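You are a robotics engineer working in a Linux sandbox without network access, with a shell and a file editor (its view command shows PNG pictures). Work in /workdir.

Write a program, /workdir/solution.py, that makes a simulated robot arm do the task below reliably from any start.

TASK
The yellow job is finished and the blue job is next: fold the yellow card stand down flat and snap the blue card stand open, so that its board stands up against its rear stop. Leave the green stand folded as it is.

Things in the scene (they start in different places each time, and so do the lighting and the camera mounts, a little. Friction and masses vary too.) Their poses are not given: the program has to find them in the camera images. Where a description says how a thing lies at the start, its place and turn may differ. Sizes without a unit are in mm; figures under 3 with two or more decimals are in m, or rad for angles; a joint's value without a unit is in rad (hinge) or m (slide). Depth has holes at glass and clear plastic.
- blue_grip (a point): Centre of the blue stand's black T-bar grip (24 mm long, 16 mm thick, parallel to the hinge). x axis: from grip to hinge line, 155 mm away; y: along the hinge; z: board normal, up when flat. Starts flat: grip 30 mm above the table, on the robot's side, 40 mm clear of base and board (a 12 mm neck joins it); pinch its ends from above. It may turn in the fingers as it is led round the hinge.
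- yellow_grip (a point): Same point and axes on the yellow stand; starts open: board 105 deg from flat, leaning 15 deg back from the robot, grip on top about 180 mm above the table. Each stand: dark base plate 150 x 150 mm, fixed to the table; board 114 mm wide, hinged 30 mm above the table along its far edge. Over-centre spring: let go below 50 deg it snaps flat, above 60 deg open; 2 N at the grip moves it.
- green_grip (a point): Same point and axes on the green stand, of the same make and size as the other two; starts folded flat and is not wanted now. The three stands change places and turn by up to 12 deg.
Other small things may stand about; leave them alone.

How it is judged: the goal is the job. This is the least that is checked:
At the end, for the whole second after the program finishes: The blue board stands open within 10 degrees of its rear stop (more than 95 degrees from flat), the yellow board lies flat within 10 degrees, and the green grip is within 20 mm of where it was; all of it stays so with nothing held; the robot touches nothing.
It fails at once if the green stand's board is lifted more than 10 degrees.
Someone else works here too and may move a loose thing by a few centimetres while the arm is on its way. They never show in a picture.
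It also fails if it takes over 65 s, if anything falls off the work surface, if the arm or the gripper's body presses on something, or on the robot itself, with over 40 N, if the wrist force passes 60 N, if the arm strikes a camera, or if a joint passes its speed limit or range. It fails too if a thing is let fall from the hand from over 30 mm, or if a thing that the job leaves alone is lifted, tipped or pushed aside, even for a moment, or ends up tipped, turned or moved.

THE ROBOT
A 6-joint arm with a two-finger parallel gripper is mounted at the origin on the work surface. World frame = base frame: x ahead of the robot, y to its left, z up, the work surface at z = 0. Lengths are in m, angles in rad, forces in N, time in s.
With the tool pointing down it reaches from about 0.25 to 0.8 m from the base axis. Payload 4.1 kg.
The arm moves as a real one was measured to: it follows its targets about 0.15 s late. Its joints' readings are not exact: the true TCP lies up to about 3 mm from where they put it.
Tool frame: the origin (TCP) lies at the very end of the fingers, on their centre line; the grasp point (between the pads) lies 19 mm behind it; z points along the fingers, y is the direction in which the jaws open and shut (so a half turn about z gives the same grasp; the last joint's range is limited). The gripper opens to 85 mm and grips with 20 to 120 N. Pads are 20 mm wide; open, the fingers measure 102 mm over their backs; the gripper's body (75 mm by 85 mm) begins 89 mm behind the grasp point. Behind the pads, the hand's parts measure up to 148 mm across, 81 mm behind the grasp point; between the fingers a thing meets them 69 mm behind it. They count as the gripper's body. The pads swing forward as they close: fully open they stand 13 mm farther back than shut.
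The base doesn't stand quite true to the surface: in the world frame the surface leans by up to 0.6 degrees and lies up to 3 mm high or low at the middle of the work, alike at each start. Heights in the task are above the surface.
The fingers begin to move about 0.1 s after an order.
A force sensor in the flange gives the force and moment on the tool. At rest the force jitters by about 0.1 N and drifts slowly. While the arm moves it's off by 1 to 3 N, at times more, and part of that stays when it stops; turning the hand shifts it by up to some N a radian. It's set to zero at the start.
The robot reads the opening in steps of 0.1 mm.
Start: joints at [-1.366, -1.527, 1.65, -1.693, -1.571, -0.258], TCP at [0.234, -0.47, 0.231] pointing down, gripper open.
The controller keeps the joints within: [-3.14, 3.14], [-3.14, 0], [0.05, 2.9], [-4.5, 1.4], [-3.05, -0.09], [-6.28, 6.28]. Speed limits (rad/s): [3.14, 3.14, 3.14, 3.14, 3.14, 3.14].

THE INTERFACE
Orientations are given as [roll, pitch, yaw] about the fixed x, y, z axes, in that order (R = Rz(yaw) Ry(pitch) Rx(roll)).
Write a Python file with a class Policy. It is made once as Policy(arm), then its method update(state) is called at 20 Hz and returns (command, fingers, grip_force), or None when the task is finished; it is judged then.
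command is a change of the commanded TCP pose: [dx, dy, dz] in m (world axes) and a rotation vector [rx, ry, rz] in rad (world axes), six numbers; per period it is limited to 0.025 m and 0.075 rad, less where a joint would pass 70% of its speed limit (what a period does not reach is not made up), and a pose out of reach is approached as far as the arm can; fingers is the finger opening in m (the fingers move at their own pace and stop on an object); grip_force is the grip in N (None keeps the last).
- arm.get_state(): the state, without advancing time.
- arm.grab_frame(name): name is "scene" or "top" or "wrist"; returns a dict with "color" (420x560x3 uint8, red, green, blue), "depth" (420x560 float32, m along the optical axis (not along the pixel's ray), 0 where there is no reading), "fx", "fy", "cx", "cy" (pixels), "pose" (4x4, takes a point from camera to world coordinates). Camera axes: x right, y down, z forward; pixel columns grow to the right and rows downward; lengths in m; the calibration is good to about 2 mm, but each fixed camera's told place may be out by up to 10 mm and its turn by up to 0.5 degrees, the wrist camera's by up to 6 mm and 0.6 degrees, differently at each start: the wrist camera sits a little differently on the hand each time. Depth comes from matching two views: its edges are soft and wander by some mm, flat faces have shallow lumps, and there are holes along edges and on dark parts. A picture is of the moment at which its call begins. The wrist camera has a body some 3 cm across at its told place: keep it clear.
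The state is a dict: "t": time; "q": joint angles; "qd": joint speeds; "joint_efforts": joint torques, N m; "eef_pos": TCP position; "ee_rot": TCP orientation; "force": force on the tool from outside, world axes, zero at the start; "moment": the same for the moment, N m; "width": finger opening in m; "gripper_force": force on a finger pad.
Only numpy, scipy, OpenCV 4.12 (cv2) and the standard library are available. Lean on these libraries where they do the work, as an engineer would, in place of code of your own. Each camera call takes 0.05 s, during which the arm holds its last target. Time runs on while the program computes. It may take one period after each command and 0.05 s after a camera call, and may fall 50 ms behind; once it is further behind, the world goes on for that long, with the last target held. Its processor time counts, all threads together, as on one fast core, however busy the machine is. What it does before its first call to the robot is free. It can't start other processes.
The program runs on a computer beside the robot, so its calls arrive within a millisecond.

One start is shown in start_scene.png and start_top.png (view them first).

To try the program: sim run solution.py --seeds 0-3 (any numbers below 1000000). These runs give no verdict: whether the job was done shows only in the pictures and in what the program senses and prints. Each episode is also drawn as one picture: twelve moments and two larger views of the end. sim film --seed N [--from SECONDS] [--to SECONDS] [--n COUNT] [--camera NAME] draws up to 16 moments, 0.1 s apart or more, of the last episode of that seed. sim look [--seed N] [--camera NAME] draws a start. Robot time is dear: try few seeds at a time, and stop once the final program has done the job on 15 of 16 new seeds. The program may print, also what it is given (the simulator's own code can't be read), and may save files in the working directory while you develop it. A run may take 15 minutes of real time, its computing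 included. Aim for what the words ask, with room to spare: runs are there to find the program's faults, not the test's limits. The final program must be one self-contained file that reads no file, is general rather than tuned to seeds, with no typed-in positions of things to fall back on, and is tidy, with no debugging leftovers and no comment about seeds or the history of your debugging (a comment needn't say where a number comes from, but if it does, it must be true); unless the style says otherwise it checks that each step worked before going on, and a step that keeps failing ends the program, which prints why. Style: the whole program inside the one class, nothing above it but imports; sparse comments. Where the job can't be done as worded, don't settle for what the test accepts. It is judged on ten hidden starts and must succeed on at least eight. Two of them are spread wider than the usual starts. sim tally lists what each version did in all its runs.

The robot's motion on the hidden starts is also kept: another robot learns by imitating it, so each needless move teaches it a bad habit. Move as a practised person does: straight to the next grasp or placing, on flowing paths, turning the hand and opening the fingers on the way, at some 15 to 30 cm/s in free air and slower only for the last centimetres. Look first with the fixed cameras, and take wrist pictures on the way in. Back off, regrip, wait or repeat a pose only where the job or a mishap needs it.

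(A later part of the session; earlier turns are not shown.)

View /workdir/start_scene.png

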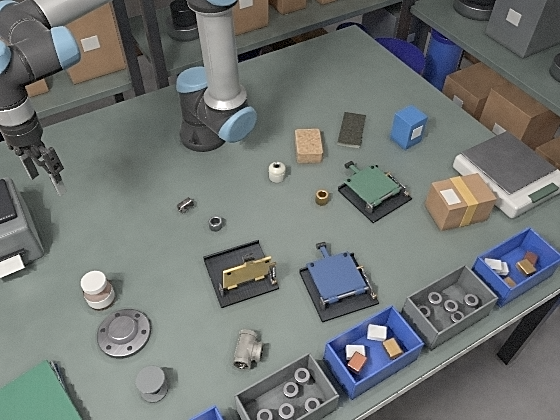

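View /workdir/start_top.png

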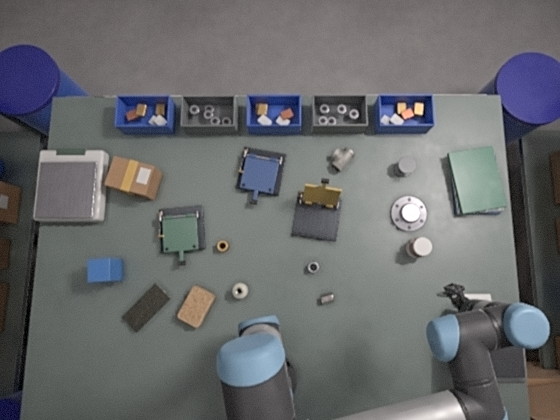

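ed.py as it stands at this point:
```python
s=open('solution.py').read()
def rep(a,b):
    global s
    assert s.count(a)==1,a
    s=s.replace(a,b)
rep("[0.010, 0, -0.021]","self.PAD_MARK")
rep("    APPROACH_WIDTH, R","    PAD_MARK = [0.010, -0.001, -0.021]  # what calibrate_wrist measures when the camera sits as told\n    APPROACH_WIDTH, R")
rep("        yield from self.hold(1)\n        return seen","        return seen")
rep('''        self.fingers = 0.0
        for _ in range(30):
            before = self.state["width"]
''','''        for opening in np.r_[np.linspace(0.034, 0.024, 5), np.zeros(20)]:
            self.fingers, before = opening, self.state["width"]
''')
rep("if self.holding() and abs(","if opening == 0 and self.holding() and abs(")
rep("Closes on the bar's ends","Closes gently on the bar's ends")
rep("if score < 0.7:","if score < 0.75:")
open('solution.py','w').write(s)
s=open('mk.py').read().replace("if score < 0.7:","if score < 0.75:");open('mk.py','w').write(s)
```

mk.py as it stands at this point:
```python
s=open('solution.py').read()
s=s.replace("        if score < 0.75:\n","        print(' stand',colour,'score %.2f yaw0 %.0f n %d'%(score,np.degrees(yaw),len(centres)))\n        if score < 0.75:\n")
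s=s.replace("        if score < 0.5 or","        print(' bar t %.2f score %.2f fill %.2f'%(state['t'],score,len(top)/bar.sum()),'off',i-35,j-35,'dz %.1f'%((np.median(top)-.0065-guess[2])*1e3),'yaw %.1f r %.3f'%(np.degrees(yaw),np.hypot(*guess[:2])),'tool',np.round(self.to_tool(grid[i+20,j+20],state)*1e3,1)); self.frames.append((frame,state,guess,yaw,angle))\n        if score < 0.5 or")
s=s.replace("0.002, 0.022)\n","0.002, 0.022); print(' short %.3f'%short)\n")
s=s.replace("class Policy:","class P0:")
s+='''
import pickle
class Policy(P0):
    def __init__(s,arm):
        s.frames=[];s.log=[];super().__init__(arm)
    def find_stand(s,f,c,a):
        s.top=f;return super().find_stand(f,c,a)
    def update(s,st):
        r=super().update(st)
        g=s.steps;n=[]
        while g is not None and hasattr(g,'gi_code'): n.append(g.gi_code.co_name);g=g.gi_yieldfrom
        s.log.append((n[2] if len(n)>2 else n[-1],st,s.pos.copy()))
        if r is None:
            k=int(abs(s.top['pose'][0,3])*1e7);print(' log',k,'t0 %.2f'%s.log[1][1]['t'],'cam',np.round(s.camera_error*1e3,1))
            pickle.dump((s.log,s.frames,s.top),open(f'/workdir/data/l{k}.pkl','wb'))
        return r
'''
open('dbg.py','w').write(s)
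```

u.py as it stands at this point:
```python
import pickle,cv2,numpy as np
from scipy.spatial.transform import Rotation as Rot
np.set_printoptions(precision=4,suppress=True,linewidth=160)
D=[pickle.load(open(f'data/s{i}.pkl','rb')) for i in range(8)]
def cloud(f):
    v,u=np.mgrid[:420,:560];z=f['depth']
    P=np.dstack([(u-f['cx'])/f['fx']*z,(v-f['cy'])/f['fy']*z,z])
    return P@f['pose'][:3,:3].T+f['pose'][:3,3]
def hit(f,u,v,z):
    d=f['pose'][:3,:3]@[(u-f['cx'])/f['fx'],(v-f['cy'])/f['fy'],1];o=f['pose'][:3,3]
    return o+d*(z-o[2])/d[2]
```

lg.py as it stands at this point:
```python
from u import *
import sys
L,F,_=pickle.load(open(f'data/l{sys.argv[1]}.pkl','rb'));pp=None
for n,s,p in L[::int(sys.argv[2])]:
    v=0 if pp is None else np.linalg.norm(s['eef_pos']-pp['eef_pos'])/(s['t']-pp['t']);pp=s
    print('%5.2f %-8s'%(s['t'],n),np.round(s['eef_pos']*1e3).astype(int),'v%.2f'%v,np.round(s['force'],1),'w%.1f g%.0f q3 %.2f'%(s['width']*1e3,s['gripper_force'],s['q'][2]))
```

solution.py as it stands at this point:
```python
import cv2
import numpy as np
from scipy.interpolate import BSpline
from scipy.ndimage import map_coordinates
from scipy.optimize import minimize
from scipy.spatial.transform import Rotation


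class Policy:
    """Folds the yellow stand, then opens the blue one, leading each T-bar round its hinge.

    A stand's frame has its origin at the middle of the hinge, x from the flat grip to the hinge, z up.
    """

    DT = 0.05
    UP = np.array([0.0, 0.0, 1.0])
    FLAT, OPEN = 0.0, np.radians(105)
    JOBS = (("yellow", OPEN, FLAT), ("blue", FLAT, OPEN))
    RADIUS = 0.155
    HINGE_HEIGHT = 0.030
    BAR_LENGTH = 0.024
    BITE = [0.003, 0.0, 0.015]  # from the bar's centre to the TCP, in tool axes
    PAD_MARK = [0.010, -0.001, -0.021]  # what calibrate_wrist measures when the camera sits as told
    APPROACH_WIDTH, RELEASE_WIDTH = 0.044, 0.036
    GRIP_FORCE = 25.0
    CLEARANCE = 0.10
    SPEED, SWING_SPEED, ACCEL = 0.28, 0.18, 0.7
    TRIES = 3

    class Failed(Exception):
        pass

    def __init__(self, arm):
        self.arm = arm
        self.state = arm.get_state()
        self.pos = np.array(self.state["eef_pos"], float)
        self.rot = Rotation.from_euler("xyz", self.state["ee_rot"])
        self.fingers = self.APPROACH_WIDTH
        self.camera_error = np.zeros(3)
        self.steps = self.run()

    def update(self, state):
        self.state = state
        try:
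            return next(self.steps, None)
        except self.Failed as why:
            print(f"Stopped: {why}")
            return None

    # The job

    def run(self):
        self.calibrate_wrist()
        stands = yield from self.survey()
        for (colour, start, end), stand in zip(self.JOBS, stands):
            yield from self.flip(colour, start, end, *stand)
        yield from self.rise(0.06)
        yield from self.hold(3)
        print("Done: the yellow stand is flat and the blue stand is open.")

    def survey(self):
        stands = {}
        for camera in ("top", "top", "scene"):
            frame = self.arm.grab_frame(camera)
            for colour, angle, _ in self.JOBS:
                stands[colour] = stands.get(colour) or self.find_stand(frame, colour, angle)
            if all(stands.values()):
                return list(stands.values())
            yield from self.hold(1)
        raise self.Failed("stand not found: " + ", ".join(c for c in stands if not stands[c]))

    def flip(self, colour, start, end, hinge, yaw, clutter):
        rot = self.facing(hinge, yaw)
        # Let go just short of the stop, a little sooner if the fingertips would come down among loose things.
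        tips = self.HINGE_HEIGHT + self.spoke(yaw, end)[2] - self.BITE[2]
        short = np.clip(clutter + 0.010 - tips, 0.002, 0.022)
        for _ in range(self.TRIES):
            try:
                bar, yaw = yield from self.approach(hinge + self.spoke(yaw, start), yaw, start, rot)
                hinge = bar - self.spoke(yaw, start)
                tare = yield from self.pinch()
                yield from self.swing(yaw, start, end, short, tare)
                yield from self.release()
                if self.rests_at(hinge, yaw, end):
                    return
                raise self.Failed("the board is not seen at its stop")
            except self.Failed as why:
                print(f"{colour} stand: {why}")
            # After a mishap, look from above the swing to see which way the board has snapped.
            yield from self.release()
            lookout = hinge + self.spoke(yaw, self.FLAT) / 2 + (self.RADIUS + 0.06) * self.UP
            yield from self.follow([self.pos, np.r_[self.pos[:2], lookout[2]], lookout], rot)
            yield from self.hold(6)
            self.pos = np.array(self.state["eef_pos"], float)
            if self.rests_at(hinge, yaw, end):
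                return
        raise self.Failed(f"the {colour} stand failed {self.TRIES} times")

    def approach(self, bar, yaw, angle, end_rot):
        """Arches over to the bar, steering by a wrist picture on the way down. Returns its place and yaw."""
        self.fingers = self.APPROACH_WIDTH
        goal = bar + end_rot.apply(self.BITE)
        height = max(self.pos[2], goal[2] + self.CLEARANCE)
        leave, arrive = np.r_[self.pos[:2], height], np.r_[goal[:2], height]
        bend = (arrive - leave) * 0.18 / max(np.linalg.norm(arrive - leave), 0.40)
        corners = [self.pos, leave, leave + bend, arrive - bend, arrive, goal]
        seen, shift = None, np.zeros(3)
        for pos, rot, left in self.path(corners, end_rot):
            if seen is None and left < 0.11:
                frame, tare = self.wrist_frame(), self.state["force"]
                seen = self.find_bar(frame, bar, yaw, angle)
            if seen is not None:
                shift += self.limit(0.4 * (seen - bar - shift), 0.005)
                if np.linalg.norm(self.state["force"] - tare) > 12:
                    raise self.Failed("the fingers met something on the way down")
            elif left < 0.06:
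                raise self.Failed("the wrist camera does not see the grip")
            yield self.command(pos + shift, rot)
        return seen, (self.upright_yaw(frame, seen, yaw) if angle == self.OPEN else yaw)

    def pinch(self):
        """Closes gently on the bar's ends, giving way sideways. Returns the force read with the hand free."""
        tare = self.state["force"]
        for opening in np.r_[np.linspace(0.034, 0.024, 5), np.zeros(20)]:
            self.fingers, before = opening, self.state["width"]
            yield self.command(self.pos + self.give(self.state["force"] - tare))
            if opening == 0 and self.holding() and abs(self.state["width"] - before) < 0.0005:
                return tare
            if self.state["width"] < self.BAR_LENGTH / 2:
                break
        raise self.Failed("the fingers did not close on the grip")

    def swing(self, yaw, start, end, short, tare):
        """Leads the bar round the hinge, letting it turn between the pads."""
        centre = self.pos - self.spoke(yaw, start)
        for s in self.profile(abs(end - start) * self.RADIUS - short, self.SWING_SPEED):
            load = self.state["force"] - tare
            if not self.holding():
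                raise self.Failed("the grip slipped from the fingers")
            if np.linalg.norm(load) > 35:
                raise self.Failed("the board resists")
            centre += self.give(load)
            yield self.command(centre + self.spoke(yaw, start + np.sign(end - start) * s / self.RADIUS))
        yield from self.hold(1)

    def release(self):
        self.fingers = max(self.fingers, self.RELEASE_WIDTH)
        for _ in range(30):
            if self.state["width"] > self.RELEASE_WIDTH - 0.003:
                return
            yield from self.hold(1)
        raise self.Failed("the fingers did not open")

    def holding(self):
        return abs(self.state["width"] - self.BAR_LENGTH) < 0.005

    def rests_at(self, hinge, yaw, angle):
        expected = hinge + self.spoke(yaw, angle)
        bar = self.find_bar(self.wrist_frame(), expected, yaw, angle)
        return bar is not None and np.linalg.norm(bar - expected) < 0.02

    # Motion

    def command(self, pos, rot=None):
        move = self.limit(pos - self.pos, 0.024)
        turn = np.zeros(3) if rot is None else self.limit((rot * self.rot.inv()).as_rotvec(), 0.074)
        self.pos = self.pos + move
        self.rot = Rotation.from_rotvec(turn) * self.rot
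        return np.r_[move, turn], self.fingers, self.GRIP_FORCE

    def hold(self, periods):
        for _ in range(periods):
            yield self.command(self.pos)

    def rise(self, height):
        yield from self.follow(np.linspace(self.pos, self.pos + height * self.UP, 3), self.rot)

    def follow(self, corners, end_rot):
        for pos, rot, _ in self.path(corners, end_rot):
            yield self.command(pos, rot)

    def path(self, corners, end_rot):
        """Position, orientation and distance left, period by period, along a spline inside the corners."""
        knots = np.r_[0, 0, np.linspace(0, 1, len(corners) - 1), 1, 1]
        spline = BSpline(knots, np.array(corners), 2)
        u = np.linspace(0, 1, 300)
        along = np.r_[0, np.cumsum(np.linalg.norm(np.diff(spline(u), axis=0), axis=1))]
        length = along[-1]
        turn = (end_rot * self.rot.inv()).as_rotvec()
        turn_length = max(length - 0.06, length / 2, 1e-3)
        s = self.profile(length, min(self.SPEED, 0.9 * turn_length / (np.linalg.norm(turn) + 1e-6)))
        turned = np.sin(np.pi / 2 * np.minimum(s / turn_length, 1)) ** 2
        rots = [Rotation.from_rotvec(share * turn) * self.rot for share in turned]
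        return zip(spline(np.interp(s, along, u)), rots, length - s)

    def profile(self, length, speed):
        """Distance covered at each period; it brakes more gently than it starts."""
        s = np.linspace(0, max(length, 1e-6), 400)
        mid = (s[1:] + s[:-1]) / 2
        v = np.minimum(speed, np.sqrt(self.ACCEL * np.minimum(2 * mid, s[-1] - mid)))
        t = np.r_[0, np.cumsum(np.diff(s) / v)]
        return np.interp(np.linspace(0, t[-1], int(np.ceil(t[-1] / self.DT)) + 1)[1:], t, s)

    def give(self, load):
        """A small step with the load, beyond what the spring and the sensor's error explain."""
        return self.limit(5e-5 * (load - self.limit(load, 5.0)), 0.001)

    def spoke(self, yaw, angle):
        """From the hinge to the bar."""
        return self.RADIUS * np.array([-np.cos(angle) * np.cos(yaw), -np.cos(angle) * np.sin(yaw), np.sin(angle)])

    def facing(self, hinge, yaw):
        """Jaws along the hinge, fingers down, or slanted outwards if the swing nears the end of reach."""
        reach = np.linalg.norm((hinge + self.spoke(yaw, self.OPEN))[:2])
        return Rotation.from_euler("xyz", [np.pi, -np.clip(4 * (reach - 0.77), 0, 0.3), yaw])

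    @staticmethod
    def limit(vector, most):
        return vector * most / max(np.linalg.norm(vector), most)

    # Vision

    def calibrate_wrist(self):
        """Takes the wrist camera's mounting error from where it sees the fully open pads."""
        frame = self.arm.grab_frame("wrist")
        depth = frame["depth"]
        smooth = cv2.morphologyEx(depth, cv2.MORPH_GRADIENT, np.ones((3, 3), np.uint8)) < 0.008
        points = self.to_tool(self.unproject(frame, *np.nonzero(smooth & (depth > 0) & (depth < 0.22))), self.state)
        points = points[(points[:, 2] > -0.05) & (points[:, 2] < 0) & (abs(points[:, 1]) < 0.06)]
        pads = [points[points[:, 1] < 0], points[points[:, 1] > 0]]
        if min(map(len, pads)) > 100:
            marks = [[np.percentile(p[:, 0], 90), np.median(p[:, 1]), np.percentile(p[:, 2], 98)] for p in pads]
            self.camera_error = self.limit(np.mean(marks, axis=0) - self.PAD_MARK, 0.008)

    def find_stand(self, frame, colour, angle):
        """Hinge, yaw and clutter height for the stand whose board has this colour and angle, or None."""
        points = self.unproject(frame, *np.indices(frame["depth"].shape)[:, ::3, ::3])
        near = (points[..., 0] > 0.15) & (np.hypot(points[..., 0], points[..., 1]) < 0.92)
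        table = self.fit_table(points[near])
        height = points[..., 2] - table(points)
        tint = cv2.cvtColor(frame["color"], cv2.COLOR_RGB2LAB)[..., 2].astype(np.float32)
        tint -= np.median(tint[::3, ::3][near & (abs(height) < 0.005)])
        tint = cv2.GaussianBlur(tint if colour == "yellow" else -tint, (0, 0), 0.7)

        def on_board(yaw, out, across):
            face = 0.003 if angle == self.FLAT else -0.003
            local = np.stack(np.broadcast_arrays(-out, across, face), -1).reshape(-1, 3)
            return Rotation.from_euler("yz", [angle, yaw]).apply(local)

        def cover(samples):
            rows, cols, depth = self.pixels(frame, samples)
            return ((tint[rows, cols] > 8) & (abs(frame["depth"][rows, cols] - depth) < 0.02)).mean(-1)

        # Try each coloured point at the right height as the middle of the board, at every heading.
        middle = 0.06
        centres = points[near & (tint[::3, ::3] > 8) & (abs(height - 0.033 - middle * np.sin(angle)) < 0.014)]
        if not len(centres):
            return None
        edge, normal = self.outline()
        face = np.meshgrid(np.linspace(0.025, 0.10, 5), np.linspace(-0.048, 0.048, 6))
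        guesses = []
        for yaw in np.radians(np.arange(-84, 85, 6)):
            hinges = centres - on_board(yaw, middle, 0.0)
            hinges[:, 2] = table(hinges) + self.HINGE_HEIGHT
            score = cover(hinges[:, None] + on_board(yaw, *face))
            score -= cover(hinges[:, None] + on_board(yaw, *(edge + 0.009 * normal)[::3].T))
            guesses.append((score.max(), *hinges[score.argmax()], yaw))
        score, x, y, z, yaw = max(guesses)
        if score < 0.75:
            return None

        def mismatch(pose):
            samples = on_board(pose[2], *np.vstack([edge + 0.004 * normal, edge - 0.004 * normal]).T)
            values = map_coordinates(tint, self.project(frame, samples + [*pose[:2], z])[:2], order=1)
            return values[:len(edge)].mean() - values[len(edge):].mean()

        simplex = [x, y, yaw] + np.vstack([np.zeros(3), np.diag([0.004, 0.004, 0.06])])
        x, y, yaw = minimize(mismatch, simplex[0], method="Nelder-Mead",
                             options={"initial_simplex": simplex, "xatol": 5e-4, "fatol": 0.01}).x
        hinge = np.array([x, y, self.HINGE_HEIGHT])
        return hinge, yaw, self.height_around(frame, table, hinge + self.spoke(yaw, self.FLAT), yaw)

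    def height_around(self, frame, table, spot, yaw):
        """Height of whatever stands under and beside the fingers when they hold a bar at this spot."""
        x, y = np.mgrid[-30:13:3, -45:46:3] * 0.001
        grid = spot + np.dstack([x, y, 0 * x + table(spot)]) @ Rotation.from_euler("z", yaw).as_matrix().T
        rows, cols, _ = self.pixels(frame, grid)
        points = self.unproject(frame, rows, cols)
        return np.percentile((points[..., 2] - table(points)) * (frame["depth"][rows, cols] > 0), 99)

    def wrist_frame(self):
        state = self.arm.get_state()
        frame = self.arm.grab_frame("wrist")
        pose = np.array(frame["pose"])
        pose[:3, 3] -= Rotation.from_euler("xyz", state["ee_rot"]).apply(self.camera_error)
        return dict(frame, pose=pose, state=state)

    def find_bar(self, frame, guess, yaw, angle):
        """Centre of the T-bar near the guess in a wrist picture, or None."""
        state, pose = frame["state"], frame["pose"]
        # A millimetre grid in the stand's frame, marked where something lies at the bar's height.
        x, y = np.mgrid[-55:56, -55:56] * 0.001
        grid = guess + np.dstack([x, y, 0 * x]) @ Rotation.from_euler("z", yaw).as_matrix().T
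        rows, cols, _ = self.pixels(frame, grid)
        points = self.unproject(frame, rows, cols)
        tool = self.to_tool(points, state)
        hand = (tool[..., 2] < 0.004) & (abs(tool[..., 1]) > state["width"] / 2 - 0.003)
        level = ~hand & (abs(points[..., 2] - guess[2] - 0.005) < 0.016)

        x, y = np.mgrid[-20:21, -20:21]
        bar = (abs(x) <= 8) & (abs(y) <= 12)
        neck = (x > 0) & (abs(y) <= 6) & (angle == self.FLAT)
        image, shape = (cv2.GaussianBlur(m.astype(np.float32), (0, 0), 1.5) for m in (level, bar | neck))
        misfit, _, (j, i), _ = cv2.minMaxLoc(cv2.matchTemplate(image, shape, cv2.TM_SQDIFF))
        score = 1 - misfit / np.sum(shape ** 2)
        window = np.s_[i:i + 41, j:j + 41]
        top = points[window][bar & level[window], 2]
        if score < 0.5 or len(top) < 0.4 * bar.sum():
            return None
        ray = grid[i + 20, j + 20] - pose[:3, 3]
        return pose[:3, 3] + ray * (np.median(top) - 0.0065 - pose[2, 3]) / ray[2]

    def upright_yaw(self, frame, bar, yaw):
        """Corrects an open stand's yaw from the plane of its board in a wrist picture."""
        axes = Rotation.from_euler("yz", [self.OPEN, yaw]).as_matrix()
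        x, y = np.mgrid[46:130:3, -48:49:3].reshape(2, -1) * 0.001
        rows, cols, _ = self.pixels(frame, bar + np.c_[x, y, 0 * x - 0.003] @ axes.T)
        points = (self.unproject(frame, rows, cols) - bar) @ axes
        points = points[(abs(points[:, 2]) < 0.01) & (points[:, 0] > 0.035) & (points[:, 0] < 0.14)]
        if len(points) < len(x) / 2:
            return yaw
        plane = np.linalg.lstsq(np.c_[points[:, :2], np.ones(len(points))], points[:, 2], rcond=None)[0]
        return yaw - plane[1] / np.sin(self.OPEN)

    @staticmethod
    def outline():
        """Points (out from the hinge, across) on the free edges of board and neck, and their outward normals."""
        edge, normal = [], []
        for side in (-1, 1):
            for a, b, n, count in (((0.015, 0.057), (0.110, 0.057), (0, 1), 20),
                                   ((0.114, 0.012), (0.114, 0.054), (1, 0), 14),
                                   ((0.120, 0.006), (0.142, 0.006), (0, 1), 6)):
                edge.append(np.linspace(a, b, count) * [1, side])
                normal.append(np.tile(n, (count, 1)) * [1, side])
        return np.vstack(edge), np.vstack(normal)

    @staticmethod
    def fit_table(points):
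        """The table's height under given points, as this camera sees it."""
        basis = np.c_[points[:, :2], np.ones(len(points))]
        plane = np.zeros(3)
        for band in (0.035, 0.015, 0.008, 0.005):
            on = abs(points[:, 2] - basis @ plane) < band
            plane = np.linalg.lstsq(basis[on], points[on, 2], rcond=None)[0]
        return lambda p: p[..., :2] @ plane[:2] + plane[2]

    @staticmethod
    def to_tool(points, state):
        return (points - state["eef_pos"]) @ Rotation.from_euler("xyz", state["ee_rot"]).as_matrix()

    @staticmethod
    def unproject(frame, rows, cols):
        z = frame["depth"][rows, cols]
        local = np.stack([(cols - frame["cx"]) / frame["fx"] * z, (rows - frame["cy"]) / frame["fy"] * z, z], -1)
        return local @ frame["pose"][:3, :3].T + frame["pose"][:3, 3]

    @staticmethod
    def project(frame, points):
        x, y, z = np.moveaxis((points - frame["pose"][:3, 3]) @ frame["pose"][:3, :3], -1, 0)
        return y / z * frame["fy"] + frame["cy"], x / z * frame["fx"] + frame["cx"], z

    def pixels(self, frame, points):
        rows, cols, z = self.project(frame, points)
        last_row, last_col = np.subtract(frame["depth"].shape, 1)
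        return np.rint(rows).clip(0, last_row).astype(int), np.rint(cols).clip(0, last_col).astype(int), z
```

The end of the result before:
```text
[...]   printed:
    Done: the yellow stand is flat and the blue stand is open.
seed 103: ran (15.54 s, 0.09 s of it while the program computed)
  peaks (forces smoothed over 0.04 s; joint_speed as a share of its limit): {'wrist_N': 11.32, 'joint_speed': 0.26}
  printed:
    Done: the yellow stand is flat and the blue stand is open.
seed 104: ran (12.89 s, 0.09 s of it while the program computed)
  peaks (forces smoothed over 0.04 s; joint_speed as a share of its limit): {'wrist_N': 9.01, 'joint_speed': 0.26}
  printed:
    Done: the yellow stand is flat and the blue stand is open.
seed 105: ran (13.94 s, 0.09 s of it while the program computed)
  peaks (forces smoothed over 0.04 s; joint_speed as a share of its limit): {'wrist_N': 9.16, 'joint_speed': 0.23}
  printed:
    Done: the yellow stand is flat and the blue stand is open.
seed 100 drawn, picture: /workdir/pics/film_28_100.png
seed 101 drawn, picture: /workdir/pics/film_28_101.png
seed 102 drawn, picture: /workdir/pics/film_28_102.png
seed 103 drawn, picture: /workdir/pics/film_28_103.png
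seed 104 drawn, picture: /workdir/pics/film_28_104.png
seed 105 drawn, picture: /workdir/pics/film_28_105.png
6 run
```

```bash
cd /workdir; sim run solution.py --seeds 106-115 | grep -v -e drawn -e printed; python - <<'E'
import cv2,glob,numpy as np
ims=[];df=[]
for s in range(100,116):
    im=cv2.imread(sorted(glob.glob(f'pics/film_*_{s}.png'))[-1]);ims.append(im[750:1090,660:1130])
    a,b=im[0:225,0:300],im[450:675,900:1200]
    df.append(cv2.resize(cv2.addWeighted(cv2.absdiff(a,b),3,a,.2,0),None,fx=1.5,fy=1.5))
for n,l in(('z',ims),('d',df)): cv2.imwrite(f'pics/{n}.png',np.vstack([np.hstack(l[i:i+4]) for i in range(0,16,4)]))
E
```

View /workdir/pics/z.png

View /workdir/pics/d.png

```text
seed 106: ran (15.0 s, 0.1 s of it while the program computed)
  peaks (forces smoothed over 0.04 s; joint_speed as a share of its limit): {'wrist_N': 12.6, 'joint_speed': 0.28}
    Done: the yellow stand is flat and the blue stand is open.
seed 107: ran (13.5 s, 0.1 s of it while the program computed)
  peaks (forces smoothed over 0.04 s; joint_speed as a share of its limit): {'wrist_N': 12.66, 'joint_speed': 0.23}
    Done: the yellow stand is flat and the blue stand is open.
seed 108: ran (13.25 s, 0.1 s of it while the program computed)
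  peaks (forces smoothed over 0.04 s; joint_speed as a share of its limit): {'wrist_N': 8.53, 'joint_speed': 0.22}
    Done: the yellow stand is flat and the blue stand is open.
seed 109: ran (19.3 s, 0.1 s of it while the program computed)
  peaks (forces smoothed over 0.04 s; joint_speed as a share of its limit): {'wrist_N': 9.37, 'joint_speed': 0.35}
    blue stand: the wrist camera does not see the grip
    blue stand: the wrist camera does not see the grip
    blue stand: the wrist camera does not see the grip
    Stopped: the blue stand failed 3 times
seed 110: ran (15.48 s, 0.08 s of it while the program computed)
  peaks (forces smoothed over 0.04 s; joint_speed as a share of its limit): {'wrist_N': 8.54, 'joint_speed': 0.24}
    Done: the yellow stand is flat and the blue stand is open.
seed 111: ran (14.59 s, 0.09 s of it while the program computed)
  peaks (forces smoothed over 0.04 s; joint_speed as a share of its limit): {'wrist_N': 25.59, 'joint_speed': 0.34}
    Done: the yellow stand is flat and the blue stand is open.
seed 112: ran (13.3 s, 0.1 s of it while the program computed)
  peaks (forces smoothed over 0.04 s; joint_speed as a share of its limit): {'wrist_N': 10.99, 'joint_speed': 0.24}
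    Done: the yellow stand is flat and the blue stand is open.
seed 113: ran (12.25 s, 0.1 s of it while the program computed)
  peaks (forces smoothed over 0.04 s; joint_speed as a share of its limit): {'wrist_N': 8.29, 'joint_speed': 0.23}
    Done: the yellow stand is flat and the blue stand is open.
seed 114: ran (14.34 s, 0.09 s of it while the program computed)
  peaks (forces smoothed over 0.04 s; joint_speed as a share of its limit): {'wrist_N': 11.57, 'joint_speed': 0.23}
    Done: the yellow stand is flat and the blue stand is open.
seed 115: ran (12.19 s, 0.09 s of it while the program computed)
  peaks (forces smoothed over 0.04 s; joint_speed as a share of its limit): {'wrist_N': 10.24, 'joint_speed': 0.21}
    Done: the yellow stand is flat and the blue stand is open.
10 run
```

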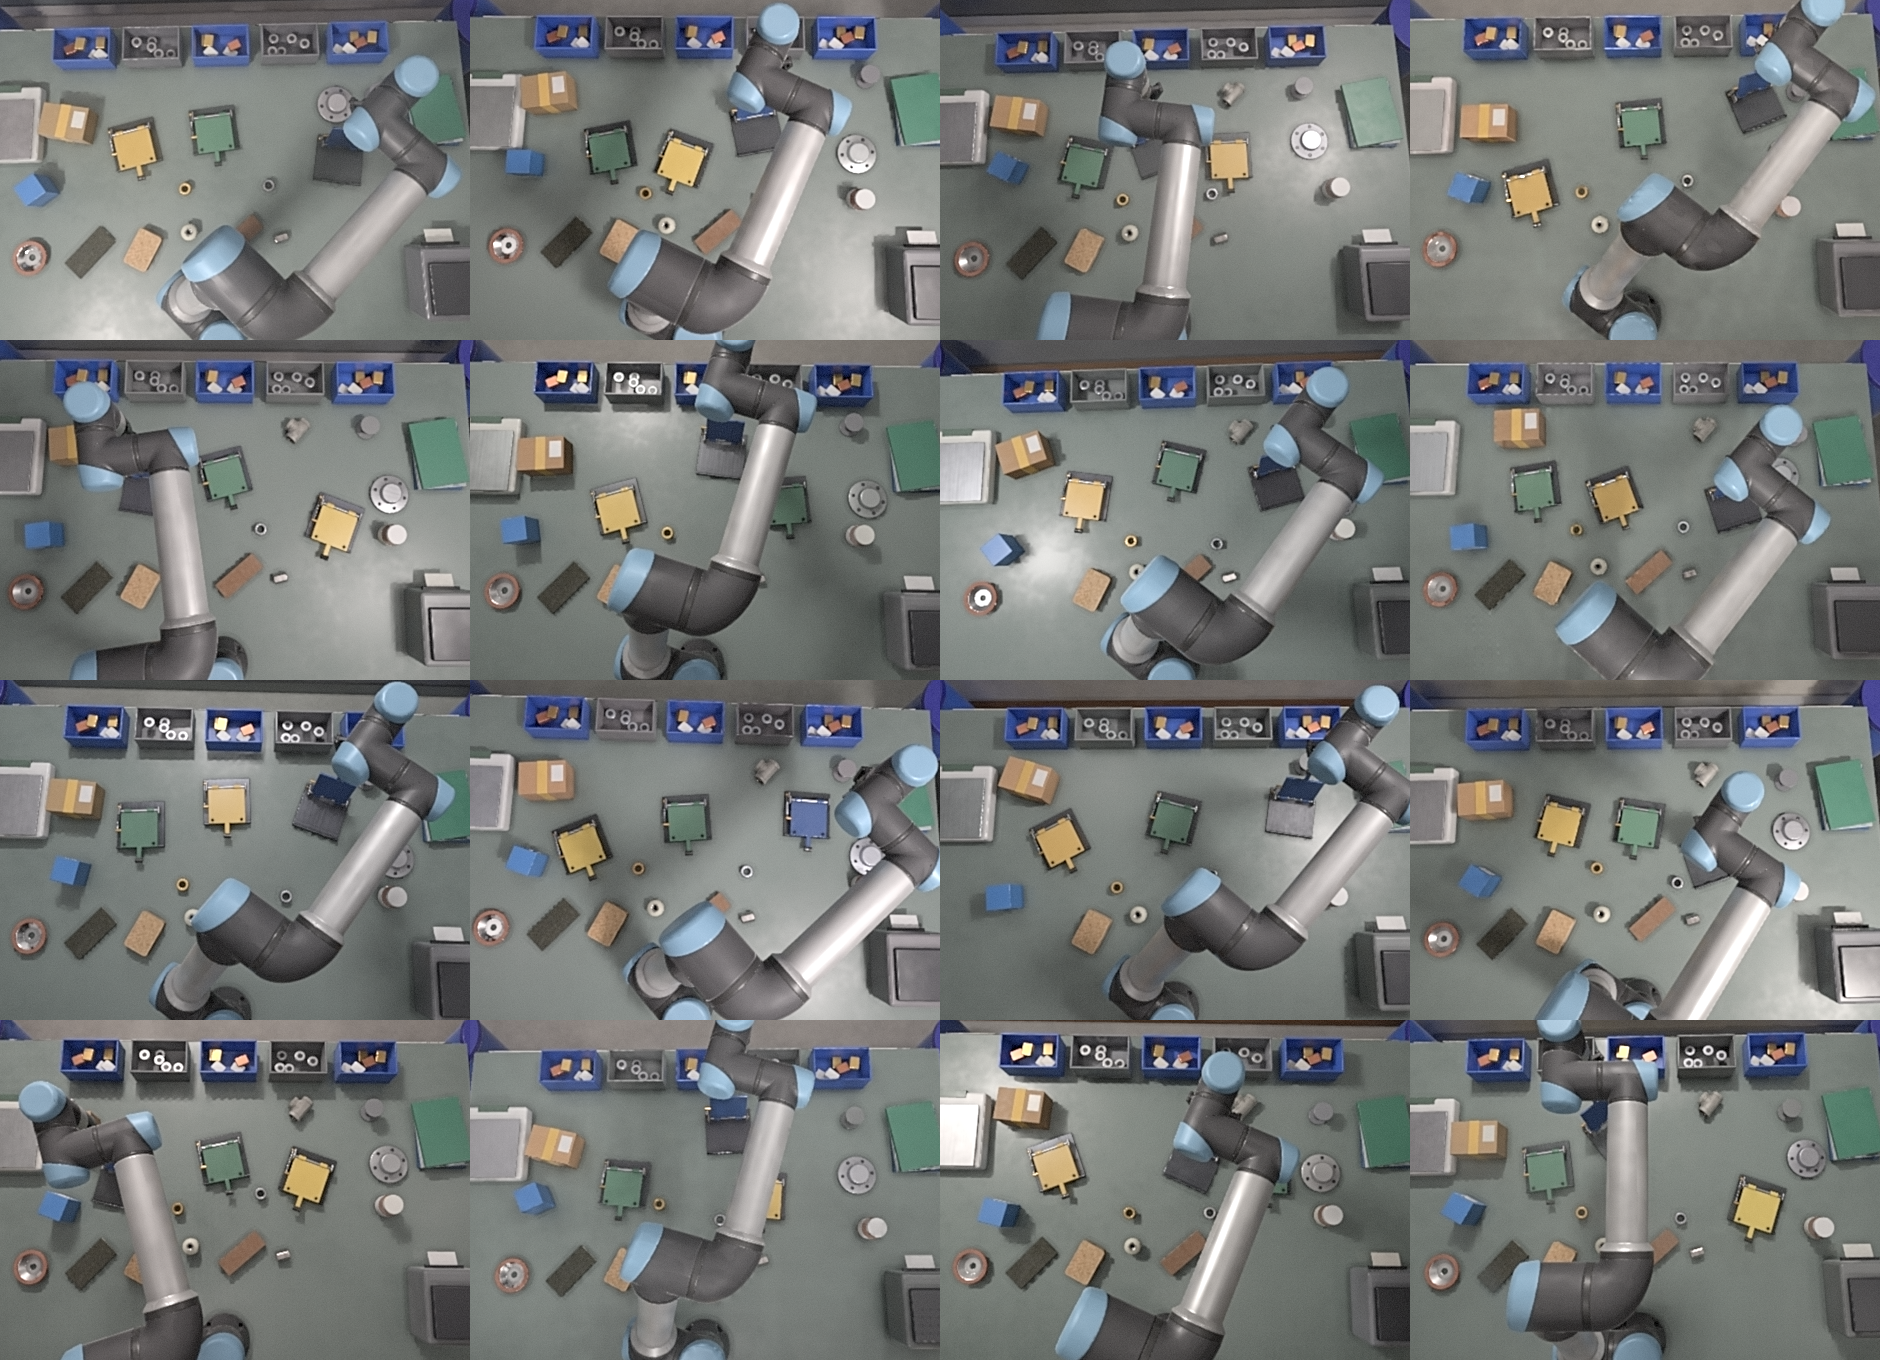

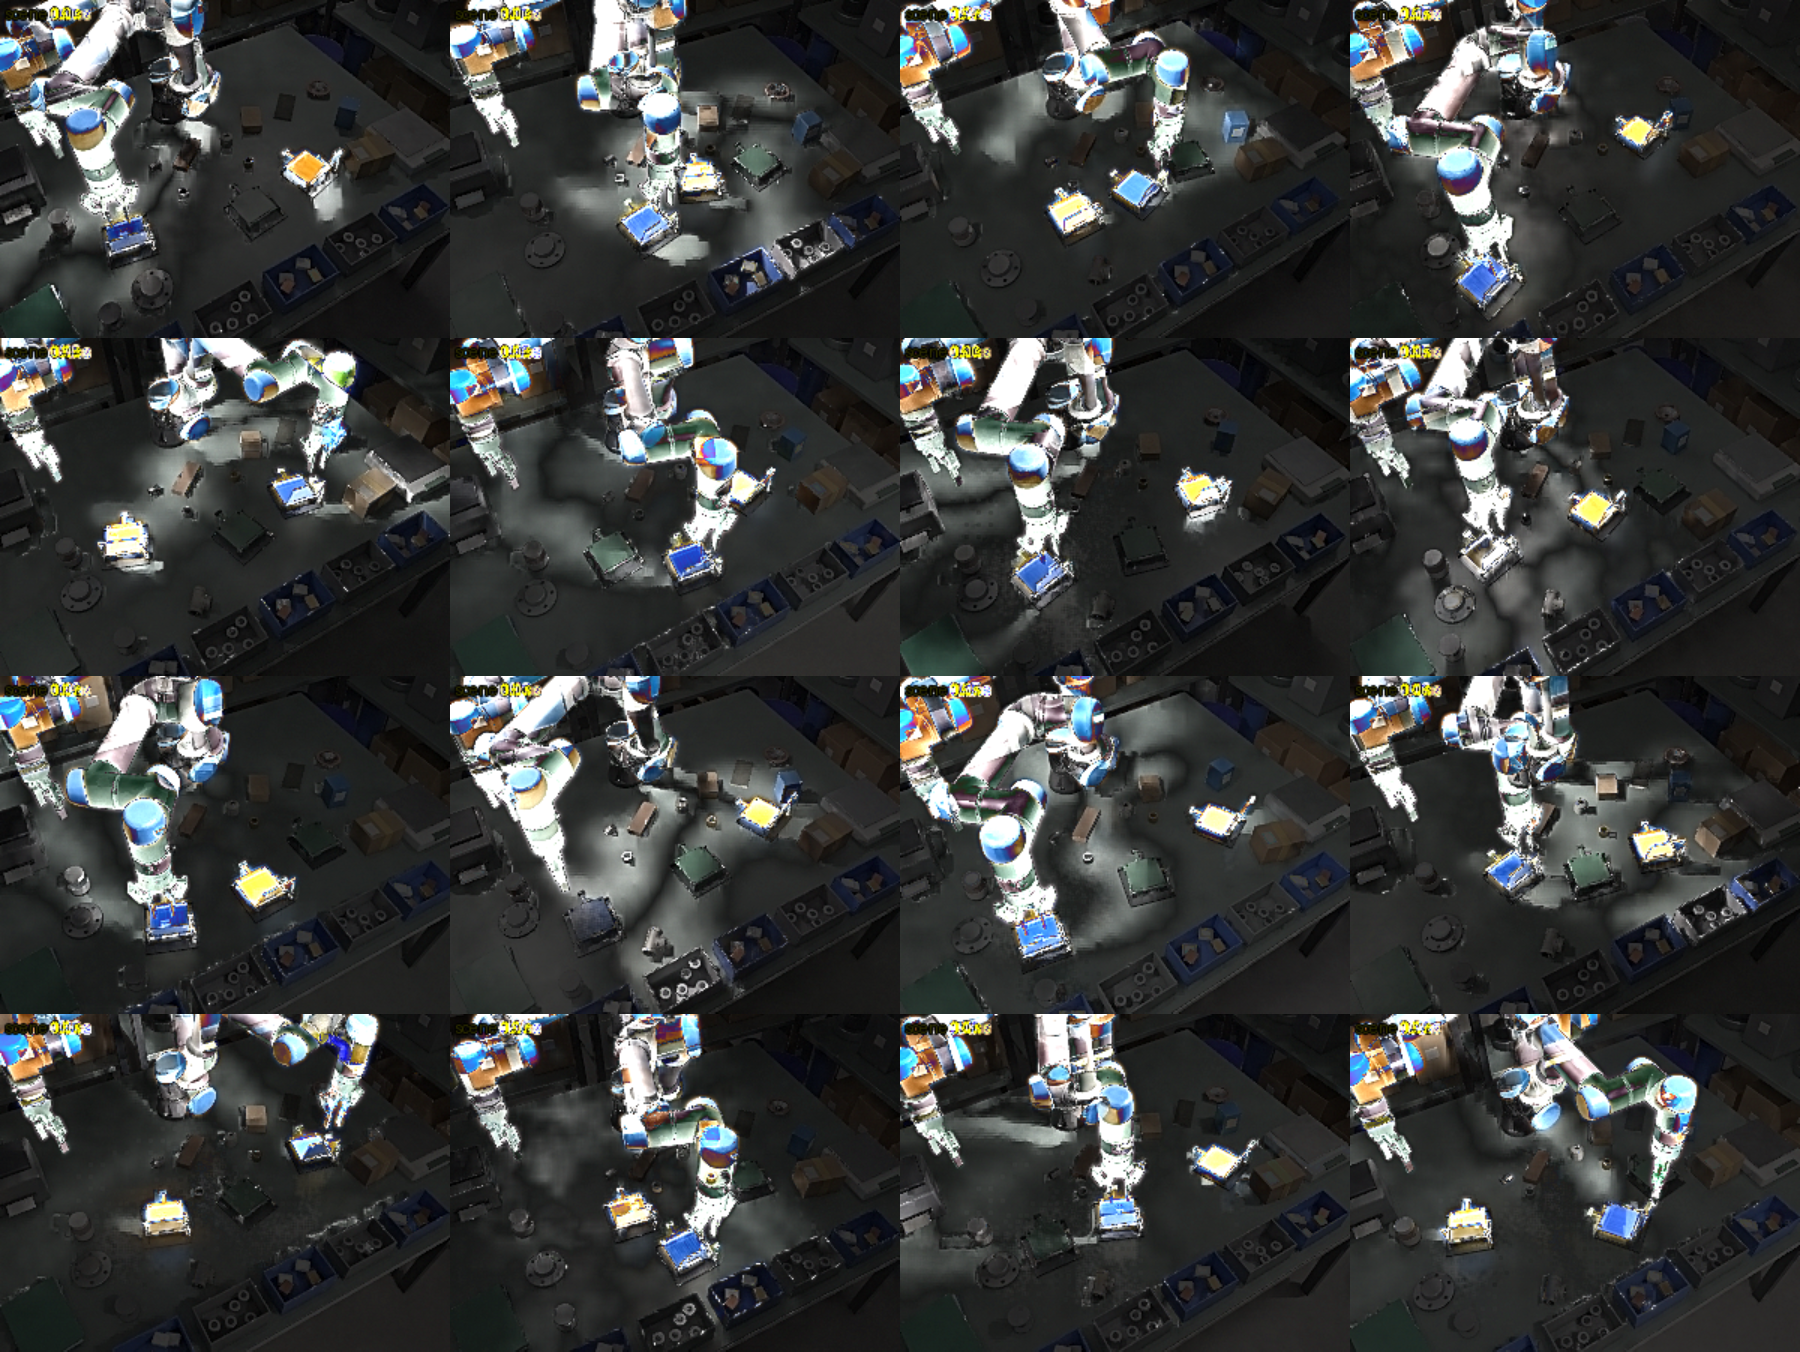

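```bash
cd /workdir; cat > ed.py <<'E'
s=open('solution.py').read()
a=s.index("        def mismatch(pose):");b=s.index("        hinge = np.array([x, y, self.HINGE_HEIGHT])")
s=s[:a]+'''        def tint_at(pose, out, across):
            samples = on_board(pose[2], out, across) + [*pose[:2], z]
            return map_coordinates(tint, self.project(frame, samples)[:2], order=1).mean()

        def mismatch(pose):
            return tint_at(pose, *(edge + 0.004 * normal).T) - tint_at(pose, *(edge - 0.004 * normal).T)

        def refine(heading):
            pose = np.r_[(centre - on_board(heading, middle, 0.0))[0, :2], heading]
            simplex = pose + np.vstack([np.zeros(3), np.diag([0.004, 0.004, 0.06])])
            return minimize(mismatch, pose, method="Nelder-Mead",
                            options={"initial_simplex": simplex, "xatol": 5e-4, "fatol": 0.01}).x

        # A flat board is nearly square, so its neck has to settle which way it faces.
        centre = [x, y, z] + on_board(yaw, middle, 0.0)
        fits = [refine(yaw + quarter * np.pi / 2) for quarter in ((-1, 0, 1) if angle == self.FLAT else (0,))]
        x, y, yaw = max(fits, key=lambda pose: tint_at(pose, np.linspace(0.124, 0.142, 8), 0.0) - mismatch(pose))
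'''+s[b:]
s=s.replace('''round its hinge.

    A stand's frame has its origin at the middle of the hinge, x from the flat grip to the hinge, z up.''','''round its hinge.

    A stand is given by the middle of its hinge and its yaw, the heading from the flat grip to the hinge.''')
s=s.replace("A millimetre grid in the stand's frame,","A millimetre grid lined up with the stand,")
open('solution.py','w').write(s)
E
python ed.py; python mk.py; cat > q.py <<'E'
from u import *
import glob
src=open('solution.py').read().replace("        x, y, yaw = max(fits","        if angle==0: print([(round(np.degrees(q[2])),round(float(tint_at(q,np.linspace(.124,.142,8),0.)-mismatch(q)))) for q in fits],end=' ')\n        x, y, yaw = max(fits")
exec(src)
class A:
    def get_state(s): return D[0]['state']
p=Policy(A())
for k in glob.glob('data/l*.pkl'):
    f=pickle.load(open(k,'rb'))[2];print([round(float(np.degrees(p.find_stand(f,c,a)[1])),1) for c,a,_ in p.JOBS])
E
python q.py && sim run dbg.py --seeds 109 && sim run dbg.py --seeds 111 | tee o.txt; python lg.py $(grep -oP 'log \K\d+' o.txt) 1 | awk '$2=="pinch"||($2=="swing"&&NR%3==0)||$2=="release"'
```

```text
[(-112, 6), (-15, 20), (75, 6)] [11.9, -15.3]
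[(-111, 5), (-23, 29), (67, 9)] [17.2, -23.4]
[(-95, 7), (0, 28), (91, 9)] [-21.9, -0.1]
[(-78, 8), (16, 30), (106, 9)] [4.0, 16.2]
[(-114, 6), (-19, 29), (72, 8)] [14.7, -19.1]
[(-92, 3), (5, 17), (95, 7)] [13.2, 5.4]
[(-99, 6), (-3, 25), (87, 8)] [9.6, -2.7]
[(-53, 7), (36, 32), (125, 10)] [-10.0, 35.8]
seed 109: ran (15.42 s, 0.12 s of it while the program computed)
  peaks (forces smoothed over 0.04 s; joint_speed as a share of its limit): {'wrist_N': 15.97, 'joint_speed': 0.24}
  printed:
     stand yellow score 1.00 yaw0 30 n 150
     stand blue score 0.96 yaw0 84 n 240
     short 0.002
     bar t 3.47 score 0.96 fill 0.88 off 3 10 dz 5.1 yaw 26.4 r 0.652 tool [ 65.1 -79.9  85.1]
     bar t 6.97 score 0.99 fill 0.93 off 2 -1 dz -1.5 yaw 23.4 r 0.467 tool [ -0.7   1.2 -11.3]
     short 0.002
     bar t 9.67 score 0.95 fill 0.96 off 6 14 dz 3.5 yaw -2.5 r 0.590 tool [18.5 80.1 85. ]
     bar t 13.17 score 0.97 fill 0.85 off -1 0 dz 0.2 yaw -2.5 r 0.754 tool [ -1.1   1.3 -13.8]
    Done: the yellow stand is flat and the blue stand is open.
     log 3061629 t0 0.27 cam [ 2.   5.6 -0.7]
seed 109 drawn, picture: /workdir/pics/film_39_109.png
1 run
seed 111: ran (14.59 s, 0.09 s of it while the program computed)
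  peaks (forces smoothed over 0.04 s; joint_speed as a share of its limit): {'wrist_N': 25.59, 'joint_speed': 0.34}
  printed:
     stand yellow score 0.97 yaw0 -12 n 139
     stand blue score 1.00 yaw0 18 n 236
     short 0.002
     bar t 3.09 score 0.91 fill 0.81 off -14 15 dz 4.2 yaw -11.6 r 0.684 tool [  12.  -104.2   85. ]
     bar t 6.59 score 0.99 fill 0.96 off 3 8 dz -0.5 yaw -11.6 r 0.521 tool [ 0.1 -0.7 -9.9]
     short 0.002
     bar t 8.84 score 0.81 fill 0.72 off 7 8 dz 0.9 yaw 16.9 r 0.428 tool [-42.   74.2  84.7]
     bar t 12.34 score 0.99 fill 0.93 off -4 4 dz 1.6 yaw 16.9 r 0.558 tool [ -4.7  -0.4 -13.2]
    Done: the yellow stand is flat and the blue stand is open.
     log 3306608 t0 0.24 cam [-1.2  1.9 -0.1]
seed 111 drawn, picture: /workdir/pics/film_40_111.png
1 run
 3.94 pinch    [647 217 175] v0.07 [-0.6  1.5 -0.2] w44.0 g0 q3 1.29
 3.99 pinch    [647 217 173] v0.05 [-0.6  1.6 -0.4] w44.0 g0 q3 1.29
 4.04 pinch    [647 217 171] v0.03 [-1.1  1.5  0.2] w44.0 g0 q3 1.30
 4.09 pinch    [647 217 170] v0.02 [-0.8  1.6 -0.1] w38.0 g0 q3 1.30
 4.14 pinch    [647 217 169] v0.01 [-1.   1.4 -0.1] w32.0 g0 q3 1.30
 4.19 pinch    [647 217 169] v0.01 [-1.2  1.5  0.3] w29.1 g0 q3 1.30
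 4.24 pinch    [647 217 169] v0.00 [-2.5 -0.8  2.4] w26.6 g1 q3 1.30
 4.29 pinch    [647 216 169] v0.01 [-6.  -6.6  4.8] w24.2 g4 q3 1.30
 4.34 pinch    [647 216 169] v0.00 [-6.6 -6.4  7.3] w22.7 g26 q3 1.30
 4.39 swing    [647 216 169] v0.00 [-6.2 -5.4  6.1] w22.7 g26 q3 1.30
 4.54 swing    [646 216 170] v0.02 [ 1.6 -1.6  0.7] w22.7 g25 q3 1.31
 4.69 swing    [635 218 172] v0.10 [ 4.4  2.  -1.3] w22.7 g25 q3 1.33
 4.84 swing    [614 224 174] v0.16 [ 4.4  7.1 -2.1] w22.5 g25 q3 1.39
 4.99 swing    [589 230 173] v0.17 [ 6.1 12.2 -3.9] w22.5 g25 q3 1.47
 5.14 swing    [564 236 168] v0.17 [ 6.1 14.  -0.2] w22.5 g26 q3 1.54
 5.29 swing    [541 242 158] v0.17 [ 3.2 13.1  4.7] w22.5 g26 q3 1.62
 5.44 swing    [519 247 144] v0.17 [ 1.3 12.7  5.5] w22.5 g26 q3 1.69
 5.59 swing    [500 252 127] v0.18 [-0.2 12.5  5.4] w22.5 g26 q3 1.76
 5.74 swing    [484 256 107] v0.18 [-1.2 11.3  4.3] w22.5 g26 q3 1.83
 5.89 swing    [471 260  84] v0.18 [-2.3 11.   2.9] w22.5 g26 q3 1.89
 6.04 swing    [463 262  61] v0.16 [-1.8  9.3  1.5] w22.5 g26 q3 1.94
 6.19 swing    [459 263  42] v0.11 [0.3 7.8 0.8] w22.5 g26 q3 1.97
 6.34 swing    [458 264  30] v0.06 [0.1 6.4 0.2] w22.5 g26 q3 1.99
 6.39 release  [457 264  28] v0.05 [1.1 7.  0. ] w22.5 g26 q3 1.99
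 6.44 release  [457 264  26] v0.03 [ 1.4  6.2 -0.2] w22.5 g26 q3 1.99
 6.49 release  [457 264  25] v0.02 [1.  6.1 0.6] w22.5 g26 q3 1.99
 6.54 release  [457 264  25] v0.01 [-0.8  1.4  0.3] w28.6 g0 q3 1.99
 9.69 pinch    [ 332 -268   22] v0.07 [-2.1  1.9 -0.1] w44.0 g0 q3 2.26
 9.74 pinch    [ 332 -268   20] v0.05 [-1.9  2.1  0.3] w44.0 g0 q3 2.27
 9.79 pinch    [ 332 -269   18] v0.03 [-1.7  1.8 -0. ] w44.0 g0 q3 2.27
 9.84 pinch    [ 332 -269   17] v0.02 [-1.6  1.5  0.4] w38.0 g0 q3 2.27
 9.89 pinch    [ 332 -269   16] v0.01 [-1.8  2.1  0.7] w32.0 g0 q3 2.27
 9.94 pinch    [ 332 -269   16] v0.01 [-1.5  1.7  0.5] w29.1 g0 q3 2.27
 9.99 pinch    [ 332 -268   16] v0.01 [-4.   7.   5.6] w26.7 g3 q3 2.27
10.04 pinch    [ 332 -268   16] v0.01 [-7.4 15.8 13.8] w24.2 g7 q3 2.27
10.09 pinch    [ 332 -267   16] v0.00 [-10.   18.1  20.9] w22.5 g26 q3 2.27
10.19 swing    [ 331 -267   16] v0.01 [-4.   9.3  3.1] w22.5 g24 q3 2.27
10.34 swing    [ 331 -267   21] v0.05 [ 2.1  1.6 -4.5] w22.5 g25 q3 2.27
10.49 swing    [ 333 -266   36] v0.13 [ 0.2  1.6 -3.7] w22.5 g25 q3 2.25
10.64 swing    [ 337 -265   59] v0.17 [-3.1  2.6 -3.4] w22.5 g25 q3 2.21
10.79 swing    [ 346 -262   84] v0.18 [-3.   3.  -3.5] w22.5 g25 q3 2.15
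10.94 swing    [ 359 -258  106] v0.18 [-2.5  4.9 -5. ] w22.5 g25 q3 2.10
11.09 swing    [ 375 -253  127] v0.17 [-1.5  5.5 -5.1] w22.5 g25 q3 2.04
11.24 swing    [ 395 -247  143] v0.18 [-3.1  6.7 -3.7] w22.5 g25 q3 1.97
11.39 swing    [ 416 -240  157] v0.18 [-5.4  8.7 -2.4] w22.5 g25 q3 1.91
11.54 swing    [ 440 -233  166] v0.18 [-4.7  8.7 -2. ] w22.5 g25 q3 1.85
11.69 swing    [ 465 -225  171] v0.17 [-4.5  9.2 -0.3] w22.5 g25 q3 1.80
11.84 swing    [ 487 -217  171] v0.14 [-3.8  7.5 -1.6] w22.5 g25 q3 1.75
11.99 swing    [ 503 -212  169] v0.10 [-3.6  5.8 -1.8] w22.5 g25 q3 1.72
12.14 release  [ 512 -209  168] v0.05 [-3.6  6.3 -2.5] w22.5 g25 q3 1.71
12.19 release  [ 513 -209  167] v0.03 [-3.3  6.8 -2.2] w22.5 g25 q3 1.70
12.24 release  [ 514 -209  167] v0.02 [-3.7  6.8 -2.2] w22.5 g25 q3 1.70
12.29 release  [ 515 -209  167] v0.01 [-1.5  1.5  0.8] w28.4 g0 q3 1.70
```

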